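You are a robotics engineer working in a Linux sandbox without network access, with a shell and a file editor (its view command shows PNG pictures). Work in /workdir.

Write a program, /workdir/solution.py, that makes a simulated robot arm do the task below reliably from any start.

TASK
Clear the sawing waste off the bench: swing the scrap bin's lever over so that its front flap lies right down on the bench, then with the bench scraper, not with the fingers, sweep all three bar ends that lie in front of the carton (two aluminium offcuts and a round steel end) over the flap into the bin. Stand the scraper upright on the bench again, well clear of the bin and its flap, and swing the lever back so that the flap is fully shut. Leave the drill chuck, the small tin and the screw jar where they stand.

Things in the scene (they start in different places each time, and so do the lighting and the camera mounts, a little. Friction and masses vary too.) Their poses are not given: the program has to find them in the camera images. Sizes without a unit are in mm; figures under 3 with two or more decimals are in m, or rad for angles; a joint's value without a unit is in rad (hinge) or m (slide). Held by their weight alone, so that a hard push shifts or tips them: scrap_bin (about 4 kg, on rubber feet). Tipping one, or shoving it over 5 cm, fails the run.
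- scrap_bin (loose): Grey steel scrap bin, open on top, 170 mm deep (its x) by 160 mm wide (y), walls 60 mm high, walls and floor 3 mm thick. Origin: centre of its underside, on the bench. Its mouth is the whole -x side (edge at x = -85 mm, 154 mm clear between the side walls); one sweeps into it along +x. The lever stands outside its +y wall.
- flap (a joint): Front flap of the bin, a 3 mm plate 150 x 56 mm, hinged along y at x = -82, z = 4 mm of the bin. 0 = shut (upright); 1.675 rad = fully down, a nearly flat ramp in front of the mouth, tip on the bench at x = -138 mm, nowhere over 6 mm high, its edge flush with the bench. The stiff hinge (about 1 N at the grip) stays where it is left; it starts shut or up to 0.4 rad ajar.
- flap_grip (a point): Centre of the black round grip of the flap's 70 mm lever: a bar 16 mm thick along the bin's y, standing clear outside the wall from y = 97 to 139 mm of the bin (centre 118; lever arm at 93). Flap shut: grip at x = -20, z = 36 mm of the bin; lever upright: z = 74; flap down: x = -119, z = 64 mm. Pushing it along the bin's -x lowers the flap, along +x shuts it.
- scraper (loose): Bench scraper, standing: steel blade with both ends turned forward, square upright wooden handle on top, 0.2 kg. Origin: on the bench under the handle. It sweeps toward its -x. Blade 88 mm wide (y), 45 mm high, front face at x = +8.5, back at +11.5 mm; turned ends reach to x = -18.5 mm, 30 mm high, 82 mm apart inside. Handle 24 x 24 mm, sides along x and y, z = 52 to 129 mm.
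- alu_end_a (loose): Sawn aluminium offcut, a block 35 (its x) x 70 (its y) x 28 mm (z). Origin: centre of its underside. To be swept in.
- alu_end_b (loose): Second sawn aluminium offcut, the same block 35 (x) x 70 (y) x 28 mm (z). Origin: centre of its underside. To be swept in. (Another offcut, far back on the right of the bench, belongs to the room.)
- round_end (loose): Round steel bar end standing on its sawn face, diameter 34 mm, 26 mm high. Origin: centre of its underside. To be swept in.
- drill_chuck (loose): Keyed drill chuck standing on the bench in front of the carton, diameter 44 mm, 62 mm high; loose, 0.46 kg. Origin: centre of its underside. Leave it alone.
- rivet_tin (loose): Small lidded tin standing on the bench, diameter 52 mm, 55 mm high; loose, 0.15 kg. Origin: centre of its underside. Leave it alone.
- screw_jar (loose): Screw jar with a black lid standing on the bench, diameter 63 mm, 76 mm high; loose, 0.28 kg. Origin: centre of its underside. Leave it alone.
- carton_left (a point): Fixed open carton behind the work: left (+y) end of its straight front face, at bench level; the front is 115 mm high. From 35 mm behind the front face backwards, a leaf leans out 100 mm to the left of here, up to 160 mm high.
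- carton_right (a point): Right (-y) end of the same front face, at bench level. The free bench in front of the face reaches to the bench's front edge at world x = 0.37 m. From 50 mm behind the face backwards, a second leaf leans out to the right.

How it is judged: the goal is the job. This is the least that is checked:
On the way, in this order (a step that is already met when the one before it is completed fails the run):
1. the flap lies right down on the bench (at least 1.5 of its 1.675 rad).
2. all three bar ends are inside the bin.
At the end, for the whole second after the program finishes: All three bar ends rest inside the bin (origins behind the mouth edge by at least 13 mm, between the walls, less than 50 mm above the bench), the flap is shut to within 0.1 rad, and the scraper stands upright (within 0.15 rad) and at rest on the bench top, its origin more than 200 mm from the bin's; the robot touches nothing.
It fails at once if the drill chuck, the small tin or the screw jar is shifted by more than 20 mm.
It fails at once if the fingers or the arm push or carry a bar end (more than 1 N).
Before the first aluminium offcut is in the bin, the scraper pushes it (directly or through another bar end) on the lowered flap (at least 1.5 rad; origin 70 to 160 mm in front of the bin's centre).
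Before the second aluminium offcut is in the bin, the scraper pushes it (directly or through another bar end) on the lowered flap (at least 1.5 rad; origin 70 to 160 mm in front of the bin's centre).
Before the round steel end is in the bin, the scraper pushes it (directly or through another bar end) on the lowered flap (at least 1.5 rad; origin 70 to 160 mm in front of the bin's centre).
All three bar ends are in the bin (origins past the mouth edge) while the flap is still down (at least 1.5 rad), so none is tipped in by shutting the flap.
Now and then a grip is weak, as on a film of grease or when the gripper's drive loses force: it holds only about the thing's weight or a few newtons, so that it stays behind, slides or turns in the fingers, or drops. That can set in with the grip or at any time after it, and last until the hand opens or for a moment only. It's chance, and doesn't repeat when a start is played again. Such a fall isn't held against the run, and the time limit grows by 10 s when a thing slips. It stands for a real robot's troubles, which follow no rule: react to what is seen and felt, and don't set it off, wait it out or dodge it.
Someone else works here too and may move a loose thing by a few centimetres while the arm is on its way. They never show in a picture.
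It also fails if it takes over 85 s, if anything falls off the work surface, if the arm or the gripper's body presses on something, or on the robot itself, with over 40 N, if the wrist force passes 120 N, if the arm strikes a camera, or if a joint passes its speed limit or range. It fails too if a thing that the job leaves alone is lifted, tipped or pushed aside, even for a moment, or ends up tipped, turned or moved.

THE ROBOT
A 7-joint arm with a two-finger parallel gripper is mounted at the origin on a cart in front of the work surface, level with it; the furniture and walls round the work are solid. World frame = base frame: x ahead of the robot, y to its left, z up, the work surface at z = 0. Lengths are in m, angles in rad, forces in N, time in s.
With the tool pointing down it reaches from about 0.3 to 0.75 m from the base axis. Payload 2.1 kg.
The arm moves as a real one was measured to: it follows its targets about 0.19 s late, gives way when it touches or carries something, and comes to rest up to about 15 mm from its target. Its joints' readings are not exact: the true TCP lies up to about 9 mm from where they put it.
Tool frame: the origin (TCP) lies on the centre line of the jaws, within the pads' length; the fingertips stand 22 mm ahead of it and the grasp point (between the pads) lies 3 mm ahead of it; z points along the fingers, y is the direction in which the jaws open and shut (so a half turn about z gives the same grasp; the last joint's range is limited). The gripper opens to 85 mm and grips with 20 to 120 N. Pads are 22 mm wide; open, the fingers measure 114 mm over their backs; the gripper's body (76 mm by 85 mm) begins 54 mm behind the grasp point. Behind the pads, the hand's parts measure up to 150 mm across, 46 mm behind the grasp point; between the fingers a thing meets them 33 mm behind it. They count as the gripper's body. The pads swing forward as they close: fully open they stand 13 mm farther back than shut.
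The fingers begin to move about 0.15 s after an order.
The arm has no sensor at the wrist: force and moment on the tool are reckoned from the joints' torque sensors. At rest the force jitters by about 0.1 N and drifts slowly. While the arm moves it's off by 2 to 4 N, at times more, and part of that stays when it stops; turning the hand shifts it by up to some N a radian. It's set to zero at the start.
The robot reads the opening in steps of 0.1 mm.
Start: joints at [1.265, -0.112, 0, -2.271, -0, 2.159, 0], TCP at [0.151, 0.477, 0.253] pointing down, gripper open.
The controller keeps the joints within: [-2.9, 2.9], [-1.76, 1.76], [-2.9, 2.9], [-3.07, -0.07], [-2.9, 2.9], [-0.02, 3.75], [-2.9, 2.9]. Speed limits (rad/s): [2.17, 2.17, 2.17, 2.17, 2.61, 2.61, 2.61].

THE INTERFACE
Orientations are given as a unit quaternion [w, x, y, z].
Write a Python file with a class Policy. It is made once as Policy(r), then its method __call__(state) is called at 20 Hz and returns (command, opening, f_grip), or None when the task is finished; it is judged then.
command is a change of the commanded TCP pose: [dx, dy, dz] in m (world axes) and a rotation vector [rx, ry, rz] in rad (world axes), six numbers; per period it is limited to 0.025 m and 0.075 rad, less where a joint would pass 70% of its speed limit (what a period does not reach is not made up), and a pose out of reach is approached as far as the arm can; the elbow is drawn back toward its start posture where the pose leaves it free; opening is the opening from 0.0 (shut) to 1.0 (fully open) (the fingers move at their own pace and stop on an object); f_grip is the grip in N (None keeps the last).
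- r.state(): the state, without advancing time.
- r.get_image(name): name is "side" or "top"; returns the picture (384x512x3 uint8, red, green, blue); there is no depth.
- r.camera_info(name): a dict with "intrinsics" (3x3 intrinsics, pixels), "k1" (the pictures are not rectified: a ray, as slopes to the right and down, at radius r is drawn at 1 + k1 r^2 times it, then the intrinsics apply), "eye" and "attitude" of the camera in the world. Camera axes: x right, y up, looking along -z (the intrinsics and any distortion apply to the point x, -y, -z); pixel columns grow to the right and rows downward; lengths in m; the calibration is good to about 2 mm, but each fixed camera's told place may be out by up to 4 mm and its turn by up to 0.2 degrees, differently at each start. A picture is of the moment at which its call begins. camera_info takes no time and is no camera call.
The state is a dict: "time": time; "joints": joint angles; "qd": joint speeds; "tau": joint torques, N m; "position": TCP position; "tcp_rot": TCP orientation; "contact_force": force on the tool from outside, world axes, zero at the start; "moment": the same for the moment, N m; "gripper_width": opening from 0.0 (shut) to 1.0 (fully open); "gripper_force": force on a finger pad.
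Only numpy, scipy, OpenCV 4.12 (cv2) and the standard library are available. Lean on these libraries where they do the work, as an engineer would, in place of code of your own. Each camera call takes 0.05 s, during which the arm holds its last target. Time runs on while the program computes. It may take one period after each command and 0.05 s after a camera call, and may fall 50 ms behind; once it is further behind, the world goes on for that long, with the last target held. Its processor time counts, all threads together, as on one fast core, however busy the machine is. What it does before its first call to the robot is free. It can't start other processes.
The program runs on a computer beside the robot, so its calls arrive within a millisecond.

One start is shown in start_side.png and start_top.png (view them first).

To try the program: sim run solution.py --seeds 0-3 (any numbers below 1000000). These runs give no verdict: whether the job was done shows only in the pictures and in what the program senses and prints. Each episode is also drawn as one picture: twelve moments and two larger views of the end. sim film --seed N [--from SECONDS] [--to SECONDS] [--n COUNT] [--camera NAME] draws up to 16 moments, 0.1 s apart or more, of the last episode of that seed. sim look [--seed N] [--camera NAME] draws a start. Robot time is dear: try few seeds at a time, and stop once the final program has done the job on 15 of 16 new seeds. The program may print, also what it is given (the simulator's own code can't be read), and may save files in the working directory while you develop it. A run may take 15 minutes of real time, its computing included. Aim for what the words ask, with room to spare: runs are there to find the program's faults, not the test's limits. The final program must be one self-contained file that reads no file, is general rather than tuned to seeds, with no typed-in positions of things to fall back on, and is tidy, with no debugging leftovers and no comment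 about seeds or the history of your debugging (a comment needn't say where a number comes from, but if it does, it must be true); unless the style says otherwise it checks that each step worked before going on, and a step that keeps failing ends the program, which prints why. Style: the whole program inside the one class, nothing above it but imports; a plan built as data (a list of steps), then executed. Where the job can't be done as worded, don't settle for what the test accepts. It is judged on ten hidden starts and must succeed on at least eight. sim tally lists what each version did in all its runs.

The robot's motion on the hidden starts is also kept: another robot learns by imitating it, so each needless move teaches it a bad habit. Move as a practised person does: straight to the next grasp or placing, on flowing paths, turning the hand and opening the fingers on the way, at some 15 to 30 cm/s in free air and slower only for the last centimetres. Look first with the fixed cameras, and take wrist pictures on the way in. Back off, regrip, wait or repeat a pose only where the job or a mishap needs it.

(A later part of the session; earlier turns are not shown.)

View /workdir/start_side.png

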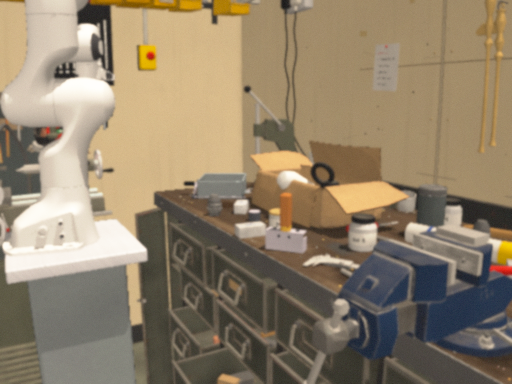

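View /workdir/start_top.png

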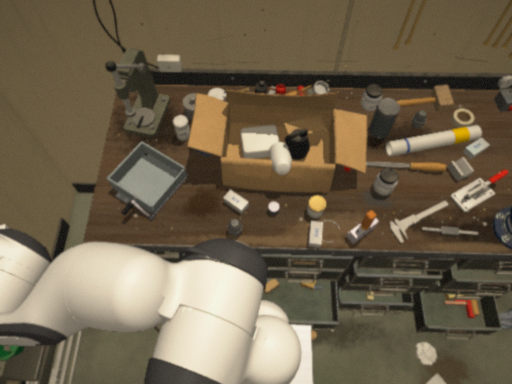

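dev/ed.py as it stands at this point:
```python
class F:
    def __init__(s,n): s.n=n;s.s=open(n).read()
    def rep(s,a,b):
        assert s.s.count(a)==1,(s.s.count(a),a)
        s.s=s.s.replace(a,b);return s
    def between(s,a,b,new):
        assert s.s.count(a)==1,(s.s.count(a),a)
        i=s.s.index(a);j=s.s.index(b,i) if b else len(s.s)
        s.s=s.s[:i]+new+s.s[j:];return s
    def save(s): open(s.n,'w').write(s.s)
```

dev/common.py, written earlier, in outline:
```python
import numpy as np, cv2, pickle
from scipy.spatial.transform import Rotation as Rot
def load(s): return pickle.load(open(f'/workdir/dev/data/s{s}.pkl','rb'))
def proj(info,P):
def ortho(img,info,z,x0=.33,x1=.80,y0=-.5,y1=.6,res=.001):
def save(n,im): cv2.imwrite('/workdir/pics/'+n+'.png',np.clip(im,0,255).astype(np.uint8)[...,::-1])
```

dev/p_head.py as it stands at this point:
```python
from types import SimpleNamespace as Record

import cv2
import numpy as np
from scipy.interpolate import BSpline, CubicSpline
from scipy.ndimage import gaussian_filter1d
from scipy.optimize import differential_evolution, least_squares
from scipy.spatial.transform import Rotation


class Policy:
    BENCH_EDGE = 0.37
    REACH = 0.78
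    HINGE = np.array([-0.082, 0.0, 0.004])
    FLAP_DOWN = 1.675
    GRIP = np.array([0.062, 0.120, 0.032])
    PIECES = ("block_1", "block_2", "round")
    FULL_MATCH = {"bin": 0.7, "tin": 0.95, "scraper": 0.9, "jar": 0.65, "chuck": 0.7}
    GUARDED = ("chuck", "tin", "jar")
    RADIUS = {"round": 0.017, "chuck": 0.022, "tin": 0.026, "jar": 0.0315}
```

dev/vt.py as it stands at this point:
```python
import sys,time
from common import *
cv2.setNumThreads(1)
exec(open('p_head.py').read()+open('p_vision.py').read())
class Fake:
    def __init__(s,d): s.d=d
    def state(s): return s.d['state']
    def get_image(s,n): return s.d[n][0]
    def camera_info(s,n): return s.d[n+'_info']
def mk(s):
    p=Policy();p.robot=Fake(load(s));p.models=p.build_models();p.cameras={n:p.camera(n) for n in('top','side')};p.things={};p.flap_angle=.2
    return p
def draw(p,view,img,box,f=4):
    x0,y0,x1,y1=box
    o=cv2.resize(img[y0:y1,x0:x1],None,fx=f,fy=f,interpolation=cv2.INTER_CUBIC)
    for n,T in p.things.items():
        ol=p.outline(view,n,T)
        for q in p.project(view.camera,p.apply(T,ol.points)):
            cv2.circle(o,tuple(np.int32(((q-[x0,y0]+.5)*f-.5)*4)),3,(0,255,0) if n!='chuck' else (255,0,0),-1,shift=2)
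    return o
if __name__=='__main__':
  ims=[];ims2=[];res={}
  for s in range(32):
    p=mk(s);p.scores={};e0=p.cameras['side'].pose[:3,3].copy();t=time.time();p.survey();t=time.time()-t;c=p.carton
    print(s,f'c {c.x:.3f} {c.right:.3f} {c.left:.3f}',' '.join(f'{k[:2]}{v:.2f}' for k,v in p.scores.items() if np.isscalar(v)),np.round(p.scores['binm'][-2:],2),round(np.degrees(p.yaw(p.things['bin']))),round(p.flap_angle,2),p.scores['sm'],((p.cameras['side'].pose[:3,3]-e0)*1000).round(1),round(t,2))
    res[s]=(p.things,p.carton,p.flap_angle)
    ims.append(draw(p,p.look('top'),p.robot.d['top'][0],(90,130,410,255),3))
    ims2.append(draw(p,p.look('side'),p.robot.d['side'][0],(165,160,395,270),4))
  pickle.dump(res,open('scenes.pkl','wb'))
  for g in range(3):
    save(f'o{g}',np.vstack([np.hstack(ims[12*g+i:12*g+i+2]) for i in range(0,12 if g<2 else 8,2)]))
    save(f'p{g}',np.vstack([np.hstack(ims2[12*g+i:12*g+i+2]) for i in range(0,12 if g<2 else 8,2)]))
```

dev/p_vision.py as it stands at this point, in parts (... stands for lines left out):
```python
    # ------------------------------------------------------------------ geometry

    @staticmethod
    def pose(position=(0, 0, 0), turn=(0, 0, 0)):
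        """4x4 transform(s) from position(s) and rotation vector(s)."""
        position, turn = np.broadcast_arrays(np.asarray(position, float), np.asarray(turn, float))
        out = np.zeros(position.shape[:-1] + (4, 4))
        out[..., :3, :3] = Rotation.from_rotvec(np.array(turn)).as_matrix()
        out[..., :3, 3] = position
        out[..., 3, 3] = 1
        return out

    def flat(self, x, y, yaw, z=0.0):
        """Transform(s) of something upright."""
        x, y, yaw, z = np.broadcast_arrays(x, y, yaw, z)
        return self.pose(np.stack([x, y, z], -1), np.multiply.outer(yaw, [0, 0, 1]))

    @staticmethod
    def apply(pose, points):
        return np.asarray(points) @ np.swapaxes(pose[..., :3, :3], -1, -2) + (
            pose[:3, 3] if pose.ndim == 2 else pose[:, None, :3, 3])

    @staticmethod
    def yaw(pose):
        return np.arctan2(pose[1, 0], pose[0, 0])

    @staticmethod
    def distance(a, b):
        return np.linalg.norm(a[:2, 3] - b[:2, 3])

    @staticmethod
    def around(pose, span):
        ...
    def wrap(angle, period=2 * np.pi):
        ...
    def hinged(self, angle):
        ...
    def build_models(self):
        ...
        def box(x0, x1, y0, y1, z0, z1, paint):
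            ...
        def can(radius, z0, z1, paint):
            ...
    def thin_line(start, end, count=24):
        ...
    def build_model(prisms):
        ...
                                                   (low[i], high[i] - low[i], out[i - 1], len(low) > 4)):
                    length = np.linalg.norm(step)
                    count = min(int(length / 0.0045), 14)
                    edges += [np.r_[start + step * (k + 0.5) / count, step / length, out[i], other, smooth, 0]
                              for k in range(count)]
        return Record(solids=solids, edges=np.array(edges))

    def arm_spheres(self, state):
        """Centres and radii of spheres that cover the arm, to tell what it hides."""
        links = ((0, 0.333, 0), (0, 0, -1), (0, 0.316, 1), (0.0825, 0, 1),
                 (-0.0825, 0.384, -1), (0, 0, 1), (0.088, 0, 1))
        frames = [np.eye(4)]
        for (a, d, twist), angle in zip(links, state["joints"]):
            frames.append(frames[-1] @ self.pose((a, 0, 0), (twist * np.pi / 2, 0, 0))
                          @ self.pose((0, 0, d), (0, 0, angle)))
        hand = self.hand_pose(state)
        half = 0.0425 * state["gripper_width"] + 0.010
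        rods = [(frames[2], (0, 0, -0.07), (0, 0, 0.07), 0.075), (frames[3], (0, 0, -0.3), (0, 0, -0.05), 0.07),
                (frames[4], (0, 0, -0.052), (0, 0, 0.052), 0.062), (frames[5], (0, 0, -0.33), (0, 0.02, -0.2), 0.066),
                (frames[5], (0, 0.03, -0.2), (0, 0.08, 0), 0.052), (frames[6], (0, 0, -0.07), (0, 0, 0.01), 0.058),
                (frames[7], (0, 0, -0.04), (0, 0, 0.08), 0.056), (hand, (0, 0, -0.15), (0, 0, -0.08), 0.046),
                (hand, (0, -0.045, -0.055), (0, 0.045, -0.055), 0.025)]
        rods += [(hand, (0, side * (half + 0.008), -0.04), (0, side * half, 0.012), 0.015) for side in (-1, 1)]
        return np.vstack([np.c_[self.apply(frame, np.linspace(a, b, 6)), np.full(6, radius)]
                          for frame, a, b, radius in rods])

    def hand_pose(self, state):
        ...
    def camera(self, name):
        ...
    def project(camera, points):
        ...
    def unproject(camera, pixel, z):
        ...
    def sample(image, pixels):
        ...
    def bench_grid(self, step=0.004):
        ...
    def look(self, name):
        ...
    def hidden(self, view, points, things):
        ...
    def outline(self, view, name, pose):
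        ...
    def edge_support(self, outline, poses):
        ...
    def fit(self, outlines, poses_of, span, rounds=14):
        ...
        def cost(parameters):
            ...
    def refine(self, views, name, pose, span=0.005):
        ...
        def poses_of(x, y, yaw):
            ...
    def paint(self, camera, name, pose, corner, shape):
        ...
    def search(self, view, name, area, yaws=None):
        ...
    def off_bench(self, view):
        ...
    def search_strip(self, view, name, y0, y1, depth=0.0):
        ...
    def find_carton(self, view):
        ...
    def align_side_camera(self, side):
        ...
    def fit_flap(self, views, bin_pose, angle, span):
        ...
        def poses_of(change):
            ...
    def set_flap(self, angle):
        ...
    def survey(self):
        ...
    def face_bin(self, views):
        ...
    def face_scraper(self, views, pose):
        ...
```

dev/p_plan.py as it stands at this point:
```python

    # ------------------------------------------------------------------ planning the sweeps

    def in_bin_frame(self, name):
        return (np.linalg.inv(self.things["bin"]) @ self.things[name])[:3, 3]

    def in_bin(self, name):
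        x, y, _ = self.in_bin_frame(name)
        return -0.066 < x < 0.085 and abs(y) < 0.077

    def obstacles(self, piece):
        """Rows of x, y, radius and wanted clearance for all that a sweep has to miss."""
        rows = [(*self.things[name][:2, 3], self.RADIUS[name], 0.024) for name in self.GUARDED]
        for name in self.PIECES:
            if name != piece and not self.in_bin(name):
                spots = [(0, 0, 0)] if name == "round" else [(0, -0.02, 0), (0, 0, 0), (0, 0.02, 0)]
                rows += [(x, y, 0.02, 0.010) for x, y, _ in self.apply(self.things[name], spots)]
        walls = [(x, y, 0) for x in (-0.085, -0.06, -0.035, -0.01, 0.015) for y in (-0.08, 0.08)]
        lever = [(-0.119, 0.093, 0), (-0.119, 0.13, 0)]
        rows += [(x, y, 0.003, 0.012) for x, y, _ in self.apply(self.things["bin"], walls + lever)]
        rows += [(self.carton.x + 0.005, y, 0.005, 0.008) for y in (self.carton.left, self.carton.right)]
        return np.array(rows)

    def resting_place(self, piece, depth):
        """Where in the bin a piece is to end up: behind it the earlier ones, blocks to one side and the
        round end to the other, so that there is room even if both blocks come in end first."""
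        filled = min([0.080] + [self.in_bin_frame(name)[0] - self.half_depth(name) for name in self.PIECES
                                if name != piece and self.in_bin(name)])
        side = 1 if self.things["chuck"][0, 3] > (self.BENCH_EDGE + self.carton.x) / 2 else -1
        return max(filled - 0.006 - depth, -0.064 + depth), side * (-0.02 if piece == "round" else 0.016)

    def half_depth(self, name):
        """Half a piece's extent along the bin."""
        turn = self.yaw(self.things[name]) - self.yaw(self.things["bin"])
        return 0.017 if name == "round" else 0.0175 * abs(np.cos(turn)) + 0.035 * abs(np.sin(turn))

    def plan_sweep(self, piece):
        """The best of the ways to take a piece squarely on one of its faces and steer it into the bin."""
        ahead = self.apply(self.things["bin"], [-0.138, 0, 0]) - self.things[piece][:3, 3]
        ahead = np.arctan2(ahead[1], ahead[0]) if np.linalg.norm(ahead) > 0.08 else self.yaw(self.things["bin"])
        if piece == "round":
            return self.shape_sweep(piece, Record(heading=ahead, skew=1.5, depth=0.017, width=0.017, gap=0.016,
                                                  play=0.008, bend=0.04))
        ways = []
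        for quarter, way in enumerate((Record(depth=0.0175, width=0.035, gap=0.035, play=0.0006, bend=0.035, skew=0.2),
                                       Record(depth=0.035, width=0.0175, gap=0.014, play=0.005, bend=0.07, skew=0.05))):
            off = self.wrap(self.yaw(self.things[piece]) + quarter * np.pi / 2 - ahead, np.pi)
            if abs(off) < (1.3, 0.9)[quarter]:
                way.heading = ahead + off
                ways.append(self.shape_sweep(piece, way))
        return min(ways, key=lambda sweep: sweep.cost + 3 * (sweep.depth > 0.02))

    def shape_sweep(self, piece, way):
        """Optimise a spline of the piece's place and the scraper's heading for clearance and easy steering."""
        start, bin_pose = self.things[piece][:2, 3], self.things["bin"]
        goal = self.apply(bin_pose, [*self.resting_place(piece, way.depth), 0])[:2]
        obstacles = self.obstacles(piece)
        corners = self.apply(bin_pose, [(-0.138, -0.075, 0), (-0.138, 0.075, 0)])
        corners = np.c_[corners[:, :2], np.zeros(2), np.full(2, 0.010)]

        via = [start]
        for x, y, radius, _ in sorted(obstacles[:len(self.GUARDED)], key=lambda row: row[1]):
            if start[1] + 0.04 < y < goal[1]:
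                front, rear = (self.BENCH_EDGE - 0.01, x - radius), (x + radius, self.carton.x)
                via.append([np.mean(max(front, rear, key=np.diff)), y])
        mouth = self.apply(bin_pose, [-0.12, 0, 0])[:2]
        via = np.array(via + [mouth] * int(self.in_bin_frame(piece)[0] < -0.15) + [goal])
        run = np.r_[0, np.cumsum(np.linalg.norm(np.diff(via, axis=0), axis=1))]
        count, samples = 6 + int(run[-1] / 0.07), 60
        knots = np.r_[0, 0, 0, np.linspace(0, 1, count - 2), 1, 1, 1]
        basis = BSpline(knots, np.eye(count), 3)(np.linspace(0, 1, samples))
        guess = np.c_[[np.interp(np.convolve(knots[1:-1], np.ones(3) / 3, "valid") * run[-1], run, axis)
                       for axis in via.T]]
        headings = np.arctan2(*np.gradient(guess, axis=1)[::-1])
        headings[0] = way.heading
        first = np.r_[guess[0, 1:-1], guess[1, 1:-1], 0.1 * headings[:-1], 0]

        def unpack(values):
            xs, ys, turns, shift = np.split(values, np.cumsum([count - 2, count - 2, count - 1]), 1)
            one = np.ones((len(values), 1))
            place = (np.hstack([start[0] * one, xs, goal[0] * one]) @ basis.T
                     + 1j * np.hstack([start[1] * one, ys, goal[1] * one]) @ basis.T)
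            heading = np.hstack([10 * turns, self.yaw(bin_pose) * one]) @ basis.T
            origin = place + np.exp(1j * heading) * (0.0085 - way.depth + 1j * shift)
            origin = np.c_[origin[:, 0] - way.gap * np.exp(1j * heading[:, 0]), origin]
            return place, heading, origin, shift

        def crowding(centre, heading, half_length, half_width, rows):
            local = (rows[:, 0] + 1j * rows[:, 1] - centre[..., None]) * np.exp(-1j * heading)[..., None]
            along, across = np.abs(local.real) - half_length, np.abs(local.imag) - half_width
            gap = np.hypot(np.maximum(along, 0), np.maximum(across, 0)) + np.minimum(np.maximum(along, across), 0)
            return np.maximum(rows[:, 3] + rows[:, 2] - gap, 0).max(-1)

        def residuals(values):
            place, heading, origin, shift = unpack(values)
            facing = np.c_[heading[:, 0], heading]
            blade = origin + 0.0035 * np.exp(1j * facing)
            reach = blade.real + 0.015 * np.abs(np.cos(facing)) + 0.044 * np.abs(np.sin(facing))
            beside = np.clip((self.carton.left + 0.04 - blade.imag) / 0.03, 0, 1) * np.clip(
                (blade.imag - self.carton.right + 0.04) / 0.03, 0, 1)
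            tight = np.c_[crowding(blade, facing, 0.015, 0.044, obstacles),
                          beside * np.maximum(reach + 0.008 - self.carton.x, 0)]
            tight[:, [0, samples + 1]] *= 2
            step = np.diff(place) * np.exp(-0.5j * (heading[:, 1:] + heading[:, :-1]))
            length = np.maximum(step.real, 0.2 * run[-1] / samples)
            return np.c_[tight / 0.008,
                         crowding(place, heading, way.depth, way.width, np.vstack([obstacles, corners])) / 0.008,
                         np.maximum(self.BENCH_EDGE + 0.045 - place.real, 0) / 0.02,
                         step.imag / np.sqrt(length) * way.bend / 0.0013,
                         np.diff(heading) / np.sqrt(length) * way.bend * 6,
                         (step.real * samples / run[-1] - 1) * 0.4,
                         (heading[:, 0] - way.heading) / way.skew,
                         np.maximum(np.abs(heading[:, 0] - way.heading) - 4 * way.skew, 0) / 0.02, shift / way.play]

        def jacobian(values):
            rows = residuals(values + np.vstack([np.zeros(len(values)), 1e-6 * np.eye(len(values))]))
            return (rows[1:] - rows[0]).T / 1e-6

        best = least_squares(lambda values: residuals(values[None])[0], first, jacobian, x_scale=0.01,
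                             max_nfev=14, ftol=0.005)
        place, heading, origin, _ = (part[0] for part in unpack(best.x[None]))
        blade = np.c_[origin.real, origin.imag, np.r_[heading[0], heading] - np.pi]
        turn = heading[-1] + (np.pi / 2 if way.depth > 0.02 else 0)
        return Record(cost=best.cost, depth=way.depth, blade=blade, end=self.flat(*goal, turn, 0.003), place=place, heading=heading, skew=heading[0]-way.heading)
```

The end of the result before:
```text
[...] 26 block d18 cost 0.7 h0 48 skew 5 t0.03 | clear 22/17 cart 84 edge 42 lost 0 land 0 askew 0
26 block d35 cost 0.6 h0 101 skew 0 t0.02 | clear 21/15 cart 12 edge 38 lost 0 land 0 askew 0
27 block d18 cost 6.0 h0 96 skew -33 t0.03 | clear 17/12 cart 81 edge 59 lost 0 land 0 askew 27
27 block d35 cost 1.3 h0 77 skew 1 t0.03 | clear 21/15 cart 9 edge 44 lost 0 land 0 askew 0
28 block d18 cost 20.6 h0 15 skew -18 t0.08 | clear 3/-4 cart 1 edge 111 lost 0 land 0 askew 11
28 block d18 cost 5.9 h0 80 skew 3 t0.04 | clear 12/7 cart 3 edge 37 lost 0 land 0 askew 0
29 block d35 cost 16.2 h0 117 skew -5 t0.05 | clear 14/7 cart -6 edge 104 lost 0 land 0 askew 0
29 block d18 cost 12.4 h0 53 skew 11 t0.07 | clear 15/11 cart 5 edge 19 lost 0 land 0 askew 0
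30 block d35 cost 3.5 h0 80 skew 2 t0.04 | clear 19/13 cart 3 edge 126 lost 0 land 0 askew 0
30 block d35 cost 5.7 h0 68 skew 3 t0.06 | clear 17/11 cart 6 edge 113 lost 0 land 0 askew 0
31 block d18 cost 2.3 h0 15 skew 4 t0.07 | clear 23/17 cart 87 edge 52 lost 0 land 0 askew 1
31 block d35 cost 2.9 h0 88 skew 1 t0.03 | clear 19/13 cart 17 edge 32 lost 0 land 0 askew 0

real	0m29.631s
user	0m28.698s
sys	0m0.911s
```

```bash
cd /workdir/dev; cat > p_main.py <<'E'
    LAG = 0.18
    JOINT_STICK = np.array([0.001, 0.004, 0.001, 0.006, 0.016, 0.004, 0.010])
    JOINT_DRAG = np.array([0.044, 0.143, 0.044, 0.128, 0.03, 0.22, 0.066])
    JOINT_SPEED = np.array([2.17] * 4 + [2.61] * 3)
    GRASP_FRAME = np.array([[0, 1, 0, 0], [1, 0, 0, 0], [0, 0, -1, 0.003], [0, 0, 0, 1.0]])
    GRASP_HEIGHT = 0.106
    FREE_SPEED = 0.24
    ATTEMPTS = 4

    def __init__(self, r):
        cv2.setNumThreads(1)
        self.models = self.build_models()
        self.robot = r
        self.cameras = {name: self.camera(name) for name in ("top", "side")}
        self.things, self.support, self.scores = {}, {}, {}
        self.flap_angle = 0.2
        self.holding, self.sweeping, self.news = False, None, set()
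        self.watched = ("side", "top")
        self.offset, self.doubt, self.depth = np.zeros(4), np.zeros((4, 4)), 0.0
        self.opening, self.grip_force = 1.0, 20.0

        self.state = r.state()
        self.target = self.hand_pose(self.state)
        start = self.target @ self.GRASP_FRAME
        self.goal = np.r_[start[:3, 3], self.yaw(start), 0, 0]
        self.trail = [np.r_[self.state["time"], self.goal]]
        self.bias, self.stick, self.pressing = np.zeros(6), np.zeros(7), False
        self.period = 0.05
        self.program, self.watcher = self.execute(), self.watch()

    def __call__(self, state):
        if self.things:
            next(self.watcher)
        now = self.robot.state()
        self.period, self.state = np.clip(now["time"] - self.state["time"], 0.05, 0.1), now
        try:
            next(self.program)
        except StopIteration:
            return None
        except RuntimeError as reason:
            print("Giving up:", reason)
            return None
        return self.servo(), self.opening, self.grip_force

    # ------------------------------------------------------------------ the plan

    def make_plan(self):
        """The steps, each with the test that tells whether it is done."""
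        def swept():
            return all(map(self.in_bin, self.PIECES))

        def step(name, done, action, *arguments):
            return Record(name=name, done=done, action=action, arguments=arguments, attempts=0)

        nearest_first = sorted(self.PIECES, key=lambda name: self.distance(self.things[name], self.things["bin"]))
        return [
            step("lower the flap", lambda: swept() or self.flap_angle > 1.55, self.swing_flap, self.FLAP_DOWN),
            step("take the scraper", lambda: swept() or self.holding, self.take_scraper),
            *(step(f"sweep in {name}", lambda name=name: self.in_bin(name), self.sweep_in, name)
              for name in nearest_first),
            step("stand the scraper clear", self.scraper_parked, self.park_scraper),
            step("shut the flap", lambda: self.flap_angle < 0.08, self.swing_flap, 0.0),
        ]

    def execute(self):
        """Always work on the first step that is not done, so that whatever comes undone is done again."""
        self.survey()
        plan = self.make_plan()
        while step := next((step for step in plan if not step.done()), None):
            step.attempts += 1
            if step.attempts > self.ATTEMPTS:
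                raise RuntimeError(f"could not {step.name}")
            self.news.clear()
            self.note(step.name)
            yield from step.action(*step.arguments)

    def note(self, *a): pass

    # ------------------------------------------------------------------ the steps

    def lever_goal(self, angle):
        """Hand goal(s) for holding the lever's grip at the flap angle(s), jaws along the bin."""
        place = (self.things["bin"] @ self.hinged(angle) @ np.r_[self.GRIP, 1])[..., :3] + [0, 0, 0.004]
        return self.goals(place, self.yaw(self.things["bin"]) - np.pi)

    def swing_flap(self, end):
        """Take the lever's grip and carry it along its arc until the flap is felt to meet its stop."""
        if self.holding:
            yield from self.park_scraper()
            return
        start, sense = self.flap_angle, np.sign(end - self.flap_angle)
        grip = self.lever_goal(start)
        if not (yield from self.reach(grip, 0.055, 0.05, {"bin"})):
            return
        self.watched, self.pressing = (), True
        if not (yield from self.close(20.0, 0.016)):
            self.watched, self.pressing = ("side", "top"), False
            yield from self.let_go(0.05, 0.07)
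            return
        rest = self.force()
        yield from self.follow(self.lever_goal(np.linspace(start, end - 0.12 * sense, 40)), 0.11, ease=False)
        beyond = self.lever_goal(end + sense * np.linspace(-0.1, 0.3, 20))
        along = (beyond[6] - beyond[4])[:3]
        along /= np.linalg.norm(along)
        yield from self.follow(beyond, 0.035, lambda: (rest - self.force()) @ along > 11)
        yield from self.wait(0.15)
        self.note("lever", (rest - self.force()) @ along, (self.here() - self.lever_goal(end)[:3]) * 1000)
        self.set_flap(end)
        self.pressing = False
        yield from self.let_go(0.045, 0.065 if end == 0 else 0.04)
        self.watched = ("side", "top")
        if end == 0:
            yield from self.wait(0.4)

    def take_scraper(self):
        """Grip the handle by its front and back, so that the pads take the push of sweeping."""
        pose = self.things["scraper"]
        handle = self.goals(pose[:3, 3] + [0, 0, self.GRASP_HEIGHT], self.yaw(pose))
        if not (yield from self.reach(handle, 0.065, 0.068, {"scraper", "flap"})):
            return
        if not (yield from self.close(70.0, 0.024)):
            yield from self.let_go(0.068, 0.06)
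            return
        across = np.r_[pose[:3, 1], 1]
        self.doubt = np.diag([0.0045, 0.0045, 0.001, 0.02]) ** 2
        self.correct(across[None], [pose[:3, 1] @ (pose[:3, 3] - self.here())], 0.001)
        self.set_depth(self.here()[2])
        self.holding, self.tracked = True, pose

    def sweep_in(self, piece):
        """Set the blade down behind a piece and steer it over the flap to its place in the bin."""
        sweep = self.plan_sweep(piece)
        self.note("plan", round(sweep.cost, 1), sweep.depth, np.degrees([sweep.heading[0], sweep.skew]).round())
        inward = self.apply(np.linalg.inv(self.things["bin"]), sweep.blade * [1, 1, 0])[:, 0]
        heights = np.interp(inward, [-0.17, -0.12], [0.006, 0.009])
        path = self.goals(np.c_[sweep.blade[:, :2], heights], sweep.blade[:, 2])
        if not (yield from self.carry(path[0], set(self.things))):
            return
        self.sweeping, self.watched = piece, ("side",)
        rest = self.force()
        yield from self.follow(path, np.interp(np.arange(len(path)), [0, 3, 10], [0.06, 0.07, 0.13]),
                               lambda: not self.holding or np.linalg.norm(self.force() - rest) > 18)
        yield from self.wait(0.2)
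        self.things[piece] = sweep.end
        self.sweeping, self.watched = None, ("side", "top")

    def scraper_parked(self):
        return not self.holding and self.distance(self.things["scraper"], self.things["bin"]) > 0.25

    def park_scraper(self):
        """Stand the scraper on the nearest roomy spot that is well clear of the bin."""
        if not self.holding:
            yield from self.take_scraper()
            return
        spots = self.bench_grid(0.01).reshape(-1, 3)[:, :2]
        room = np.minimum(spots[:, 0] - self.BENCH_EDGE, self.carton.x - spots[:, 0])
        for x, y, radius, _ in self.standing():
            room = np.minimum(room, np.linalg.norm(spots - [x, y], axis=1) - radius)
        away = np.linalg.norm(spots - self.things["bin"][:2, 3], axis=1)
        spot = spots[np.argmax(np.minimum(room, 0.08) - 0.1 * away - (away < 0.3))]
        if not (yield from self.carry(self.goals(np.r_[spot, 0.004], self.goal[3]), set(self.things))):
            return
        rest = self.force()
        yield from self.follow([self.goal - [0, 0, 0.009, 0, 0, 0]], 0.025, lambda: (self.force() - rest)[2] > 3)
        yield from self.wait(0.15)
        self.note("park", self.force() - rest, self.held_pose(self.state)[:3, 3])
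        self.lose_scraper()
        yield from self.let_go(0.06, 0.05)

    # ------------------------------------------------------------------ moves

    def goals(self, places, yaws):
        """Goal rows (x, y, z, yaw, tilt x, tilt y), the yaw wound so that the wrist stays in range."""
        places = np.asarray(places, float)
        middle = np.arctan2(places[..., 1], places[..., 0]) - np.pi / 2
        yaws = middle + self.wrap(yaws - middle)
        return np.concatenate([places, np.stack([yaws, 0 * yaws, 0 * yaws], -1)], -1)

    @staticmethod
    def lengths(path):
        """Distance along a path, a radian of turn counting as 0.2 m."""
        steps = np.diff(path, axis=0) * [1, 1, 1, 0.2, 0.2, 0.2]
        return np.r_[0, np.cumsum(np.linalg.norm(steps, axis=1) + 1e-9)]

    def rounded(self, corners, radius):
        """A polyline resampled every 2 mm with its corners rounded."""
        run = self.lengths(np.array(corners))
        path = make_interp_spline(run, corners, k=1)(np.linspace(0, run[-1], int(run[-1] / 0.002) + 2))
        if not radius:
            return path
        pad = int(2000 * radius)
        path = np.pad(path, ((pad, pad), (0, 0)), "reflect", reflect_type="odd")
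        return gaussian_filter1d(path, radius / 0.002, axis=0)[pad:-pad]

    def follow(self, path, speed, halt=lambda: False, ease=True):
        """Move the goal along a path, gently at both ends. False if `halt` cut it short."""
        corners = np.vstack([self.goal, path])
        path = self.rounded(corners, 0)
        run = self.lengths(path)
        limit = np.interp(run, self.lengths(corners)[1:], np.broadcast_to(speed, len(corners) - 1))
        if ease:
            limit = np.minimum(limit, 0.05 + 3.5 * (run[-1] - run))
        limit[[0, -1]] = np.minimum(limit[[0, -1]], 0.05)
        limit = np.sqrt(np.min(limit ** 2 + 2 * 0.5 * np.abs(run - run[:, None]), 1))
        times = np.r_[0, np.cumsum(2 * np.diff(run) / (limit[1:] + limit[:-1]))]
        at, clock = make_interp_spline(times, path, k=1), 0.0
        while clock < times[-1]:
            clock += self.period if clock else 0.05
            self.goal = at(min(clock, times[-1]))
            yield
            if halt():
                return False
        return True

    def wait(self, seconds, until=lambda: False):
        end = self.state["time"] + seconds
        while self.state["time"] < end - 0.01 and not until():
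            yield

    def reach(self, grasp, above, opening, relevant):
        """Bring the open hand down on a grasp. False if something relevant was seen to change on the way."""
        self.opening = opening / 0.085
        over = grasp + [0, 0, above, 0, 0, 0]
        corners = [self.goal, over + [0, 0, 0.02, 0, 0, 0], grasp]
        if self.goal[2] < 0.165 and np.linalg.norm((over - self.goal)[:2]) > 0.15:
            corners.insert(1, np.r_[(0.85 * self.goal + 0.15 * over)[:2], 0.175, 0.85 * self.goal[3:] + 0.15 * over[3:]])
        if not (yield from self.follow(self.rounded(corners, 0.018), self.FREE_SPEED, lambda: self.news & relevant)):
            return False
        yield from self.wait(0.5, lambda: np.linalg.norm(self.here() - grasp[:3]) < 0.004)
        return not self.news & relevant

    def close(self, force, thickness):
        """Shut the fingers; true if they stop on something of the expected thickness."""
        self.opening, self.grip_force = 0.0, force
        widths = []
        while len(widths) < 7 or (abs(widths[-1] - widths[-2]) > 0.0005 and len(widths) < 25):
            yield
            widths.append(self.width())
        self.note("closed", self.width(), self.state["gripper_force"], (self.here() - self.goal[:3]) * 1000)
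        return abs(self.width() - thickness) < 0.004

    def let_go(self, opening, lift):
        """Open the fingers and, once they are off the thing, rise."""
        self.opening, shut = opening / 0.085, self.width()
        yield from self.wait(0.4, lambda: self.width() > shut + 0.002)
        yield from self.follow([self.goal + [0, 0, lift, 0, 0, 0]], 0.18, ease=False)

    def standing(self):
        """Rows of x, y, radius and height for all that stands on the bench but the scraper."""
        sizes = {"chuck": (0.022, 0.062), "tin": (0.026, 0.055), "jar": (0.032, 0.076), "round": (0.017, 0.026),
                 "block_1": (0.039, 0.028), "block_2": (0.039, 0.028)}
        rows = [(*self.things[name][:2, 3], *size) for name, size in sizes.items()]
        walls = [(x, y, 0.06) for x in np.linspace(-0.085, 0.085, 8) for y in (-0.08, 0.08)]
        lever = [(-0.119, 0.1, 0.072), (-0.119, 0.135, 0.072)]
        return np.array(rows + [(x, y, 0.005, z) for x, y, z in self.apply(self.things["bin"], walls + lever)])

    def carry(self, end, relevant):
        """Carry the scraper to a pose on the bench, no higher than it takes to clear what is in the way."""
        corners = [self.goal, end]
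        for y in sorted((self.carton.right - 0.05, self.carton.left + 0.05), key=lambda y: abs(y - self.goal[1])):
            if (y - self.goal[1]) * (end[1] - y) > 0:
                via = self.goal + (end - self.goal) * (y - self.goal[1]) / (end[1] - self.goal[1])
                corners.insert(-1, np.r_[min(via[0], self.carton.x - 0.068), via[1:]])
        path = self.rounded(corners, 0.02)
        run = self.lengths(path * [1, 1, 0, 0, 0, 0])
        rows = self.standing()
        gaps = self.gaps(path[:, 0] + 1j * path[:, 1], path[:, 3], 0.0185, 0.044, rows)
        need = np.where(gaps < 0.022, rows[:, 3] + 0.016, 0.025).max(1)
        path[:, 2] = np.max(need - 0.25 * np.abs(run - run[:, None]), 1)
        path = self.rounded(np.vstack([self.goal, path, end]), 0.009)

        def halt():
            return not self.holding or self.news & relevant

        return (yield from self.follow(path, self.FREE_SPEED, halt))

    # ------------------------------------------------------------------ sensing and servoing

    def force(self):
        return np.array(self.state["contact_force"])

    def width(self):
        return 0.085 * self.state["gripper_width"]

    def here(self):
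        return self.held_pose(self.state)[:3, 3]

    def held_pose(self, state):
        """Where the steered point is in the cameras' frame: the scraper's origin, or else the grasp point."""
        pose = self.hand_pose(state) @ self.GRASP_FRAME @ self.pose((0, self.offset[3], -self.depth))
        pose[:3, 3] += self.offset[:3]
        return pose

    def set_depth(self, depth):
        """Steer a point this far below the grasp point from now on."""
        self.goal = self.goal - [0, 0, depth - self.depth, 0, 0, 0]
        for row in self.trail:
            row[3] -= depth - self.depth
        self.depth = depth
        self.goal[:2] += self.offset[:2] * 0

    def lose_scraper(self):
        pose = self.held_pose(self.state)
        self.things["scraper"] = self.flat(*pose[:2, 3], self.yaw(pose))
        self.goal[:2] -= self.offset[3] * pose[:2, 1]
        self.holding, self.offset[3] = False, 0.0
        self.set_depth(0.0)

    def correct(self, rows, misses, noise):
        """Kalman update of the offsets: arm to cameras (x, y, z) and the handle across the pads."""
        gain = self.doubt @ rows.T @ np.linalg.inv(rows @ self.doubt @ rows.T + noise ** 2 * np.eye(len(rows)))
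        self.offset = self.offset + gain @ misses
        self.doubt = self.doubt - gain @ rows @ self.doubt

    def frame(self, goal):
        return self.pose(goal[:3], (goal[4], goal[5], 0)) @ self.pose(turn=(0, 0, goal[3]))

    @staticmethod
    def difference(a, b):
        """Shift and turn, in world axes, from pose b to pose a."""
        return np.r_[a[:3, 3] - b[:3, 3], Rotation.from_matrix(a[:3, :3] @ b[:3, :3].T).as_rotvec()]

    @staticmethod
    def moved(pose, change):
        out = pose.copy()
        out[:3, :3] = Rotation.from_rotvec(change[3:]).as_matrix() @ pose[:3, :3]
        out[:3, 3] += change[:3]
        return out

    def servo(self):
        """The command for this period: the smoothed goal, a lead for the joints' friction,
        and the integral of what the arm still misses it by."""
        now, goal = self.state["time"], self.goal.copy()
        goal[:3] -= self.offset[:3] + self.offset[3] * np.array([-np.sin(goal[3]), np.cos(goal[3]), 0])
        self.trail = self.trail[-15:] + [np.r_[now + 1e-6, goal]]
        trail = np.array(self.trail).T

        def smoothed(time):
            return self.frame([np.interp(time - np.linspace(0, 0.2, 9), trail[0], row).mean() for row in trail[1:]])

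        tool = self.GRASP_FRAME @ self.pose((0, 0, -self.depth))
        hand, aim = self.hand_pose(self.state), smoothed(now)
        miss = self.difference(smoothed(now - self.LAG), hand @ tool)
        if not self.pressing:
            bound = np.repeat([0.018, 0.06], 3)
            self.bias = np.clip(self.bias + 2.2 * self.period * miss, -bound, bound)

        axes = np.array(self.joint_frames(self.state)[1:])
        jacobian = np.c_[np.cross(axes[:, :3, 2], hand[:3, 3] - axes[:, :3, 3]), axes[:, :3, 2]].T
        inverse, untool = np.linalg.pinv(jacobian), np.linalg.inv(tool)
        speeds = inverse @ self.difference(aim @ untool, smoothed(now - 0.05) @ untool) / 0.05
        self.stick += (np.sign(speeds) - self.stick) * (1 - np.exp(-np.abs(speeds) * self.period / 0.002))
        lead = jacobian @ (self.JOINT_STICK * self.stick + self.JOINT_DRAG * speeds)
        step = self.difference(self.moved(self.moved(aim, self.bias) @ untool, lead), self.target)
        step /= max(1, np.linalg.norm(step[:3]) / 0.0245, np.linalg.norm(step[3:]) / 0.074,
                    np.max(np.abs(inverse @ step) / (0.62 * 0.05 * self.JOINT_SPEED)))
        self.target = self.moved(self.target, step)
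        self.miss = miss
        return step

    # ------------------------------------------------------------------ keeping watch

    def watch(self):
        """Runs beside the plan, a little each period: follows the scraper in the hand and notices changes."""
        while True:
            for name in self.watched:
                view = self.look(name)
                if self.holding:
                    self.things["scraper"] = self.held_pose(view.state)
                    if name == "side":
                        self.track_scraper(view)
                yield
                if not self.sweeping:
                    self.review(view)
                yield
                yield
            yield

    def track_scraper(self, view):
        pose = self.things["scraper"]
        outline = self.outline(view, "scraper", pose)
        axes = view.camera.pose[:3, :2].T
        shift, support = self.fit([outline], lambda u, v: self.pose(np.c_[u, v] @ axes) @ pose, (0.01, 0.01), 8)
        self.note("track", (shift * 1000).round(1), round(support, 2), round(outline.share, 2), (self.offset * 1000).round(1))
        self.doubt[:3, :3] += np.diag([1, 1, 0.5]) * 0.004 ** 2 * self.distance(pose, self.tracked)
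        self.tracked = pose
        if outline.share > 0.35 and support > 1.0:
            self.correct(np.c_[axes, axes @ pose[:3, 1]], shift, 0.002)

    def review(self, view):
        pass

E
python3 - <<'E'
from ed import F
F('p_head.py').rep("BSpline, CubicSpline","BSpline, make_interp_spline").save()
f=F('p_vision.py')
f.rep('''    def arm_spheres(self, state):
        """Centres and radii of spheres that cover the arm, to tell what it hides."""
''','''    def joint_frames(self, state):
''').rep('''        hand = self.hand_pose(state)
        half =''','''        return frames

    def arm_spheres(self, state):
        """Centres and radii of spheres that cover the arm, to tell what it hides."""
        frames, hand = self.joint_frames(state), self.hand_pose(state)
        half =''').save()
f=F('p_plan.py')
f.rep("bend=0.035, skew=0.2)","bend=0.035, skew=0.16)").rep("4 * way.skew","5 * way.skew")
f.between("            local = (rows[:, 0] + 1j","        def residuals",'''            return np.maximum(rows[:, 3] - self.gaps(centre, heading, half_length, half_width, rows), 0).max(-1)

''').rep("    def obstacles(",'''    @staticmethod
    def gaps(centre, heading, half_length, half_width, rows):
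        """Distances from rectangles (complex centres) to circles (rows of x, y, radius)."""
        local = (rows[:, 0] + 1j * rows[:, 1] - centre[..., None]) * np.exp(-1j * heading)[..., None]
        along, across = np.abs(local.real) - half_length, np.abs(local.imag) - half_width
        return (np.hypot(np.maximum(along, 0), np.maximum(across, 0)) + np.minimum(np.maximum(along, across), 0)
                - rows[:, 2])

    def obstacles(''').save()
F('p_main.py').rep("        self.goal[:2] += self.offset[:2] * 0\n","").rep('''        self.set_depth(self.here()[2])
''','''        self.set_depth(self.here()[2])
        self.goal[:3] += self.offset[:3] - before[:3] + self.offset[3] * pose[:3, 1]
''').rep("        across = np.r_[pose[:3, 1], 1]\n","        across, before = np.r_[pose[:3, 1], 1], self.offset\n").save()
E
cat > wrap.py <<'E'


import pickle, zlib, time as _time, traceback
Base = Policy
class Spy:
    def __init__(s, r): s.r=r; s.pics=[]
    def state(s): return s.r.state()
    def camera_info(s,n): return s.r.camera_info(n)
    def get_image(s,n):
        st=s.r.state(); im=s.r.get_image(n); s.pics.append((n,st,im,{k:v.copy() for k,v in s.p.things.items()},s.p.holding,s.p.offset.copy(),s.p.depth)); return im
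class Policy(Base):
    def __init__(s, r):
        s.spy=Spy(r); s.spy.p=s; s.log=[]; s.notes=[]
        Base.__init__(s,s.spy)
    def note(s,*a):
        t='%.2f '%s.state['time']+' '.join(str(np.round(x,3)) if isinstance(x,(float,np.ndarray,np.floating)) else str(x) for x in a)
        s.notes.append(t)
        if a[0] not in ('track','rev'): print(t)
    def __call__(s, st):
        t=_time.process_time()
        try: out=Base.__call__(s,st)
        except Exception: print(traceback.format_exc()); out=None
        s.log.append(dict(state=s.state,goal=s.goal.copy(),miss=getattr(s,'miss',np.zeros(6)),bias=s.bias.copy(),here=s.here(),cpu=_time.process_time()-t,cmd=None if out is None else out[0]))
        if out is None or (s.state['time']>83 and not hasattr(s,'dumped')):
            s.dumped=1
            for n in('top','side'): s.spy.get_image(n)
            name='/workdir/dev/runs/r_%d.pkl'%zlib.crc32(repr(s.spy.camera_info('top')).encode())
            pickle.dump(dict(log=s.log,pics=s.spy.pics,notes=s.notes,info={n:s.spy.camera_info(n) for n in('top','side')},side=s.cameras['side'].pose,carton=getattr(s,'carton',None)),open(name,'wb'));print(name)
        return out
E
mkdir -p runs; cat > go.sh <<'E'
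#!/bin/bash
# usage: go.sh seeds [extra patch file]
cd /workdir/dev; cat p_head.py p_main.py p_vision.py p_plan.py wrap.py $2 > trial.py
cd /workdir; sim run dev/trial.py --seeds $1 > dev/last.log; cat dev/last.log
python3 - <<'P'
import re,os
for blk in re.split(r'(?m)^(?=seed \d+:)',open('/workdir/dev/last.log').read()):
    a=re.match(r'seed (\d+):',blk);b=re.search(r'/workdir/dev/runs/r_\d+.pkl',blk)
    if a and b: os.rename(b.group(0),f'/workdir/dev/runs/s{a.group(1)}.pkl')
P
E
chmod +x go.sh; cat > rp.py <<'E'
import sys
from common import *
d=pickle.load(open(f'runs/s{sys.argv[1]}.pkl','rb'));L=d['log']
if len(sys.argv)>2: L=[l for l in L if float(sys.argv[2])<=l['state']['time']<=float(sys.argv[3])]
t=np.array([l['state']['time'] for l in L]);H=np.array([l['state']['position'] for l in L]);G=np.array([l['here'] for l in L])
plot('z1',[('here',t,G),('z',t,np.c_[G[:,2],[l['goal'][2] for l in L]]),('speed',t,np.linalg.norm(np.gradient(H,t,axis=0),axis=1)),('miss mm',t,[l['miss'][:3]*1e3 for l in L]),('miss rot',t,[l['miss'][3:] for l in L]),('force',t,[l['state']['contact_force'] for l in L]),('width/gripforce',t,[(l['state']['gripper_width']*85,l['state']['gripper_force']) for l in L]),('cpu',t,[min(l['cpu'],.2) for l in L])],H=180)
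E
./go.sh 6; python3 rp.py 6
```

```text
seed 6: stopped at 50.74 s: the program stopped with an error, or used up its computing time (50.74 s, 0.44 s of it while the program computed)
  peaks (forces smoothed over 0.04 s; joint_speed as a share of its limit): {'wrist_N': 22.21, 'joint_speed': 0.44}
  printed:
    Traceback (most recent call last):
      File "/workdir/dev/trial.py", line 973, in __call__
        pickle.dump(dict(log=s.log,pics=s.spy.pics,notes=s.notes,info={n:s.spy.camera_info(n) for n in('top','side')},side=s.cameras['side'].pose,carton=getattr(s,'carton',None)),open(name,'wb'));print(name)
        ~~~~~~~~~~~^^^^^^^^^^^^^^^^^^^^^^^^^^^^^^^^^^^^^^^^^^^^^^^^^^^^^^^^^^^^^^^^^^^^^^^^^^^^^^^^^^^^^^^^^^^^^^^^^^^^^^^^^^^^^^^^^^^^^^^^^^^^^^^^^^^^^^^^^^^^^^^^^^^^^^^^^^^^^^^^^^^^^^^^^^^^^^^^
    OSError: [Errno 27] File too large
    0.00 lower the flap
    4.24 closed 0.015 19.66 [2.038 4.653 4.152]
    6.04 lever 10.229 [1.009 3.545 8.115]
    6.69 take the scraper
    11.59 closed 0.023 70.097 [0.17  0.421 1.135]
    11.59 sweep in block_2
    11.59 plan 0.0 0.018 [88. -0.]
    18.54 sweep in round
    18.54 plan 0.2 0.017 [101.  19.]
    26.34 sweep in block_1
    26.34 plan 2.4 0.035 [57.  1.]
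    35.34 stand the scraper clear
    38.19 park [-0.192 -0.167 -1.338] [ 0.45  -0.017  0.004]
    38.89 shut the flap
    42.04 closed 0.0 0.0 [  1.638 -10.865  -5.916]
    42.84 shut the flap
    44.64 closed 0.0 0.0 [-2.071 -3.056 -0.36 ]
    45.44 shut the flap
    47.24 closed 0.0 0.0 [1.732 0.524 1.875]
    48.04 shut the flap
    49.84 closed 0.0 0.425 [-1.496 -1.878  0.083]
    Giving up: could not shut the flap
seed 6 drawn, picture: /workdir/pics/film_34_6.png
1 run
Traceback (most recent call last):
  File "/workdir/dev/rp.py", line 3, in <module>
    d=pickle.load(open(f'runs/s{sys.argv[1]}.pkl','rb'));L=d['log']
                  ~~~~^^^^^^^^^^^^^^^^^^^^^^^^^^^^^^^^^
FileNotFoundError: [Errno 2] No such file or directory: 'runs/s6.pkl'
```

View /workdir/pics/film_34_6.png

```bash
cd /workdir; ls -la dev/runs; sim film --seed 6 --from 2.5 --to 8 --n 12 --camera side
```

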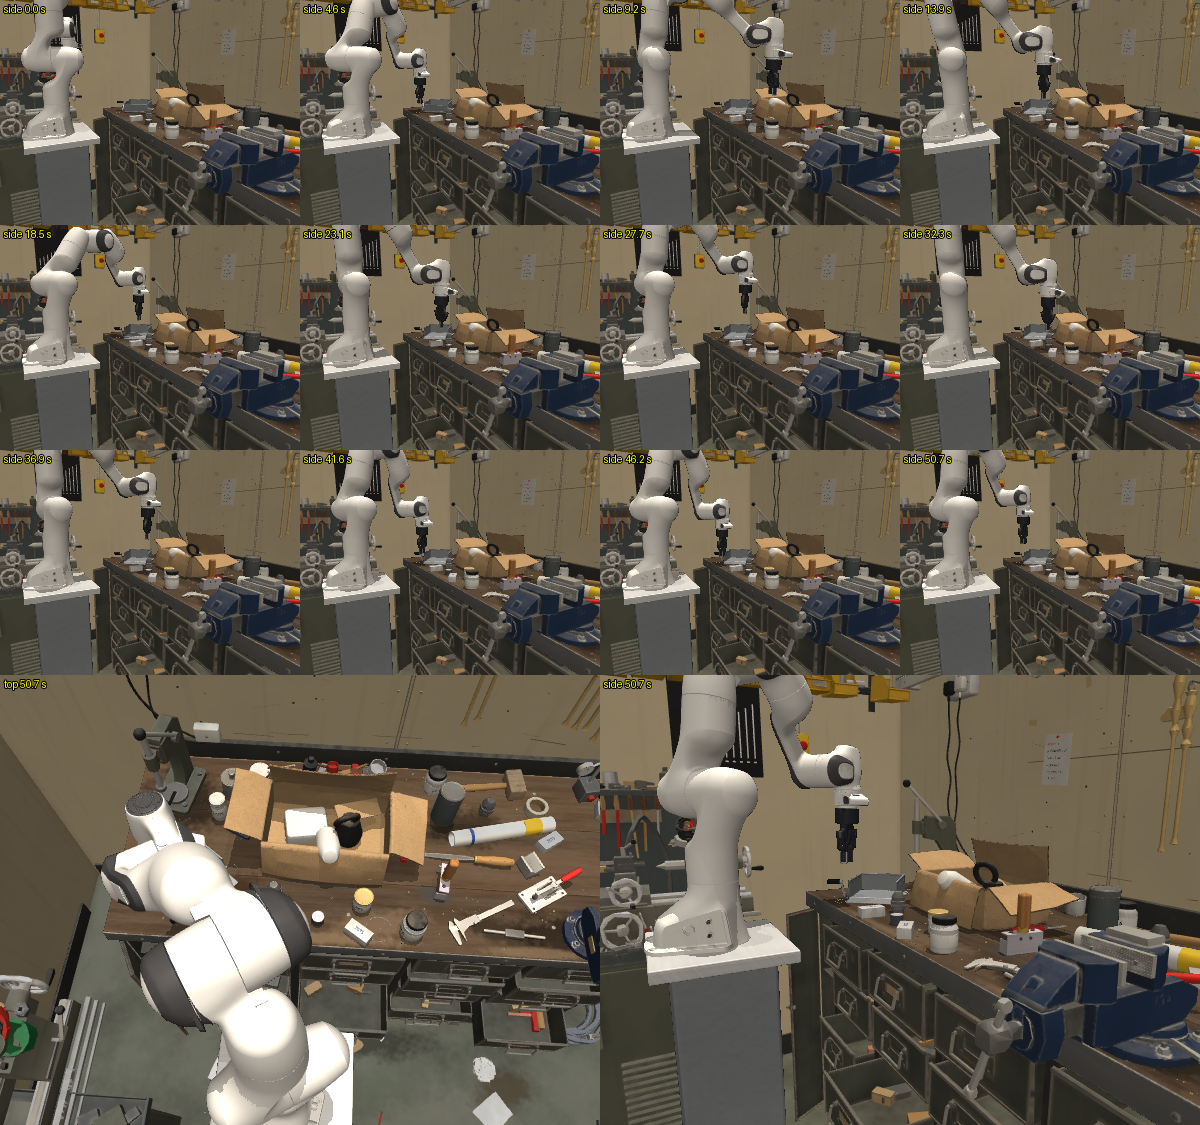

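```text
total 65544
drwxr-xr-x 2 agent agent     4096 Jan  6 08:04 .
drwxr-xr-x 4 agent agent     4096 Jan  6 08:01 ..
-rw-r--r-- 1 agent agent 67108864 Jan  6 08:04 r_1865330000.pkl
picture: /workdir/pics/part_0_6.png
```

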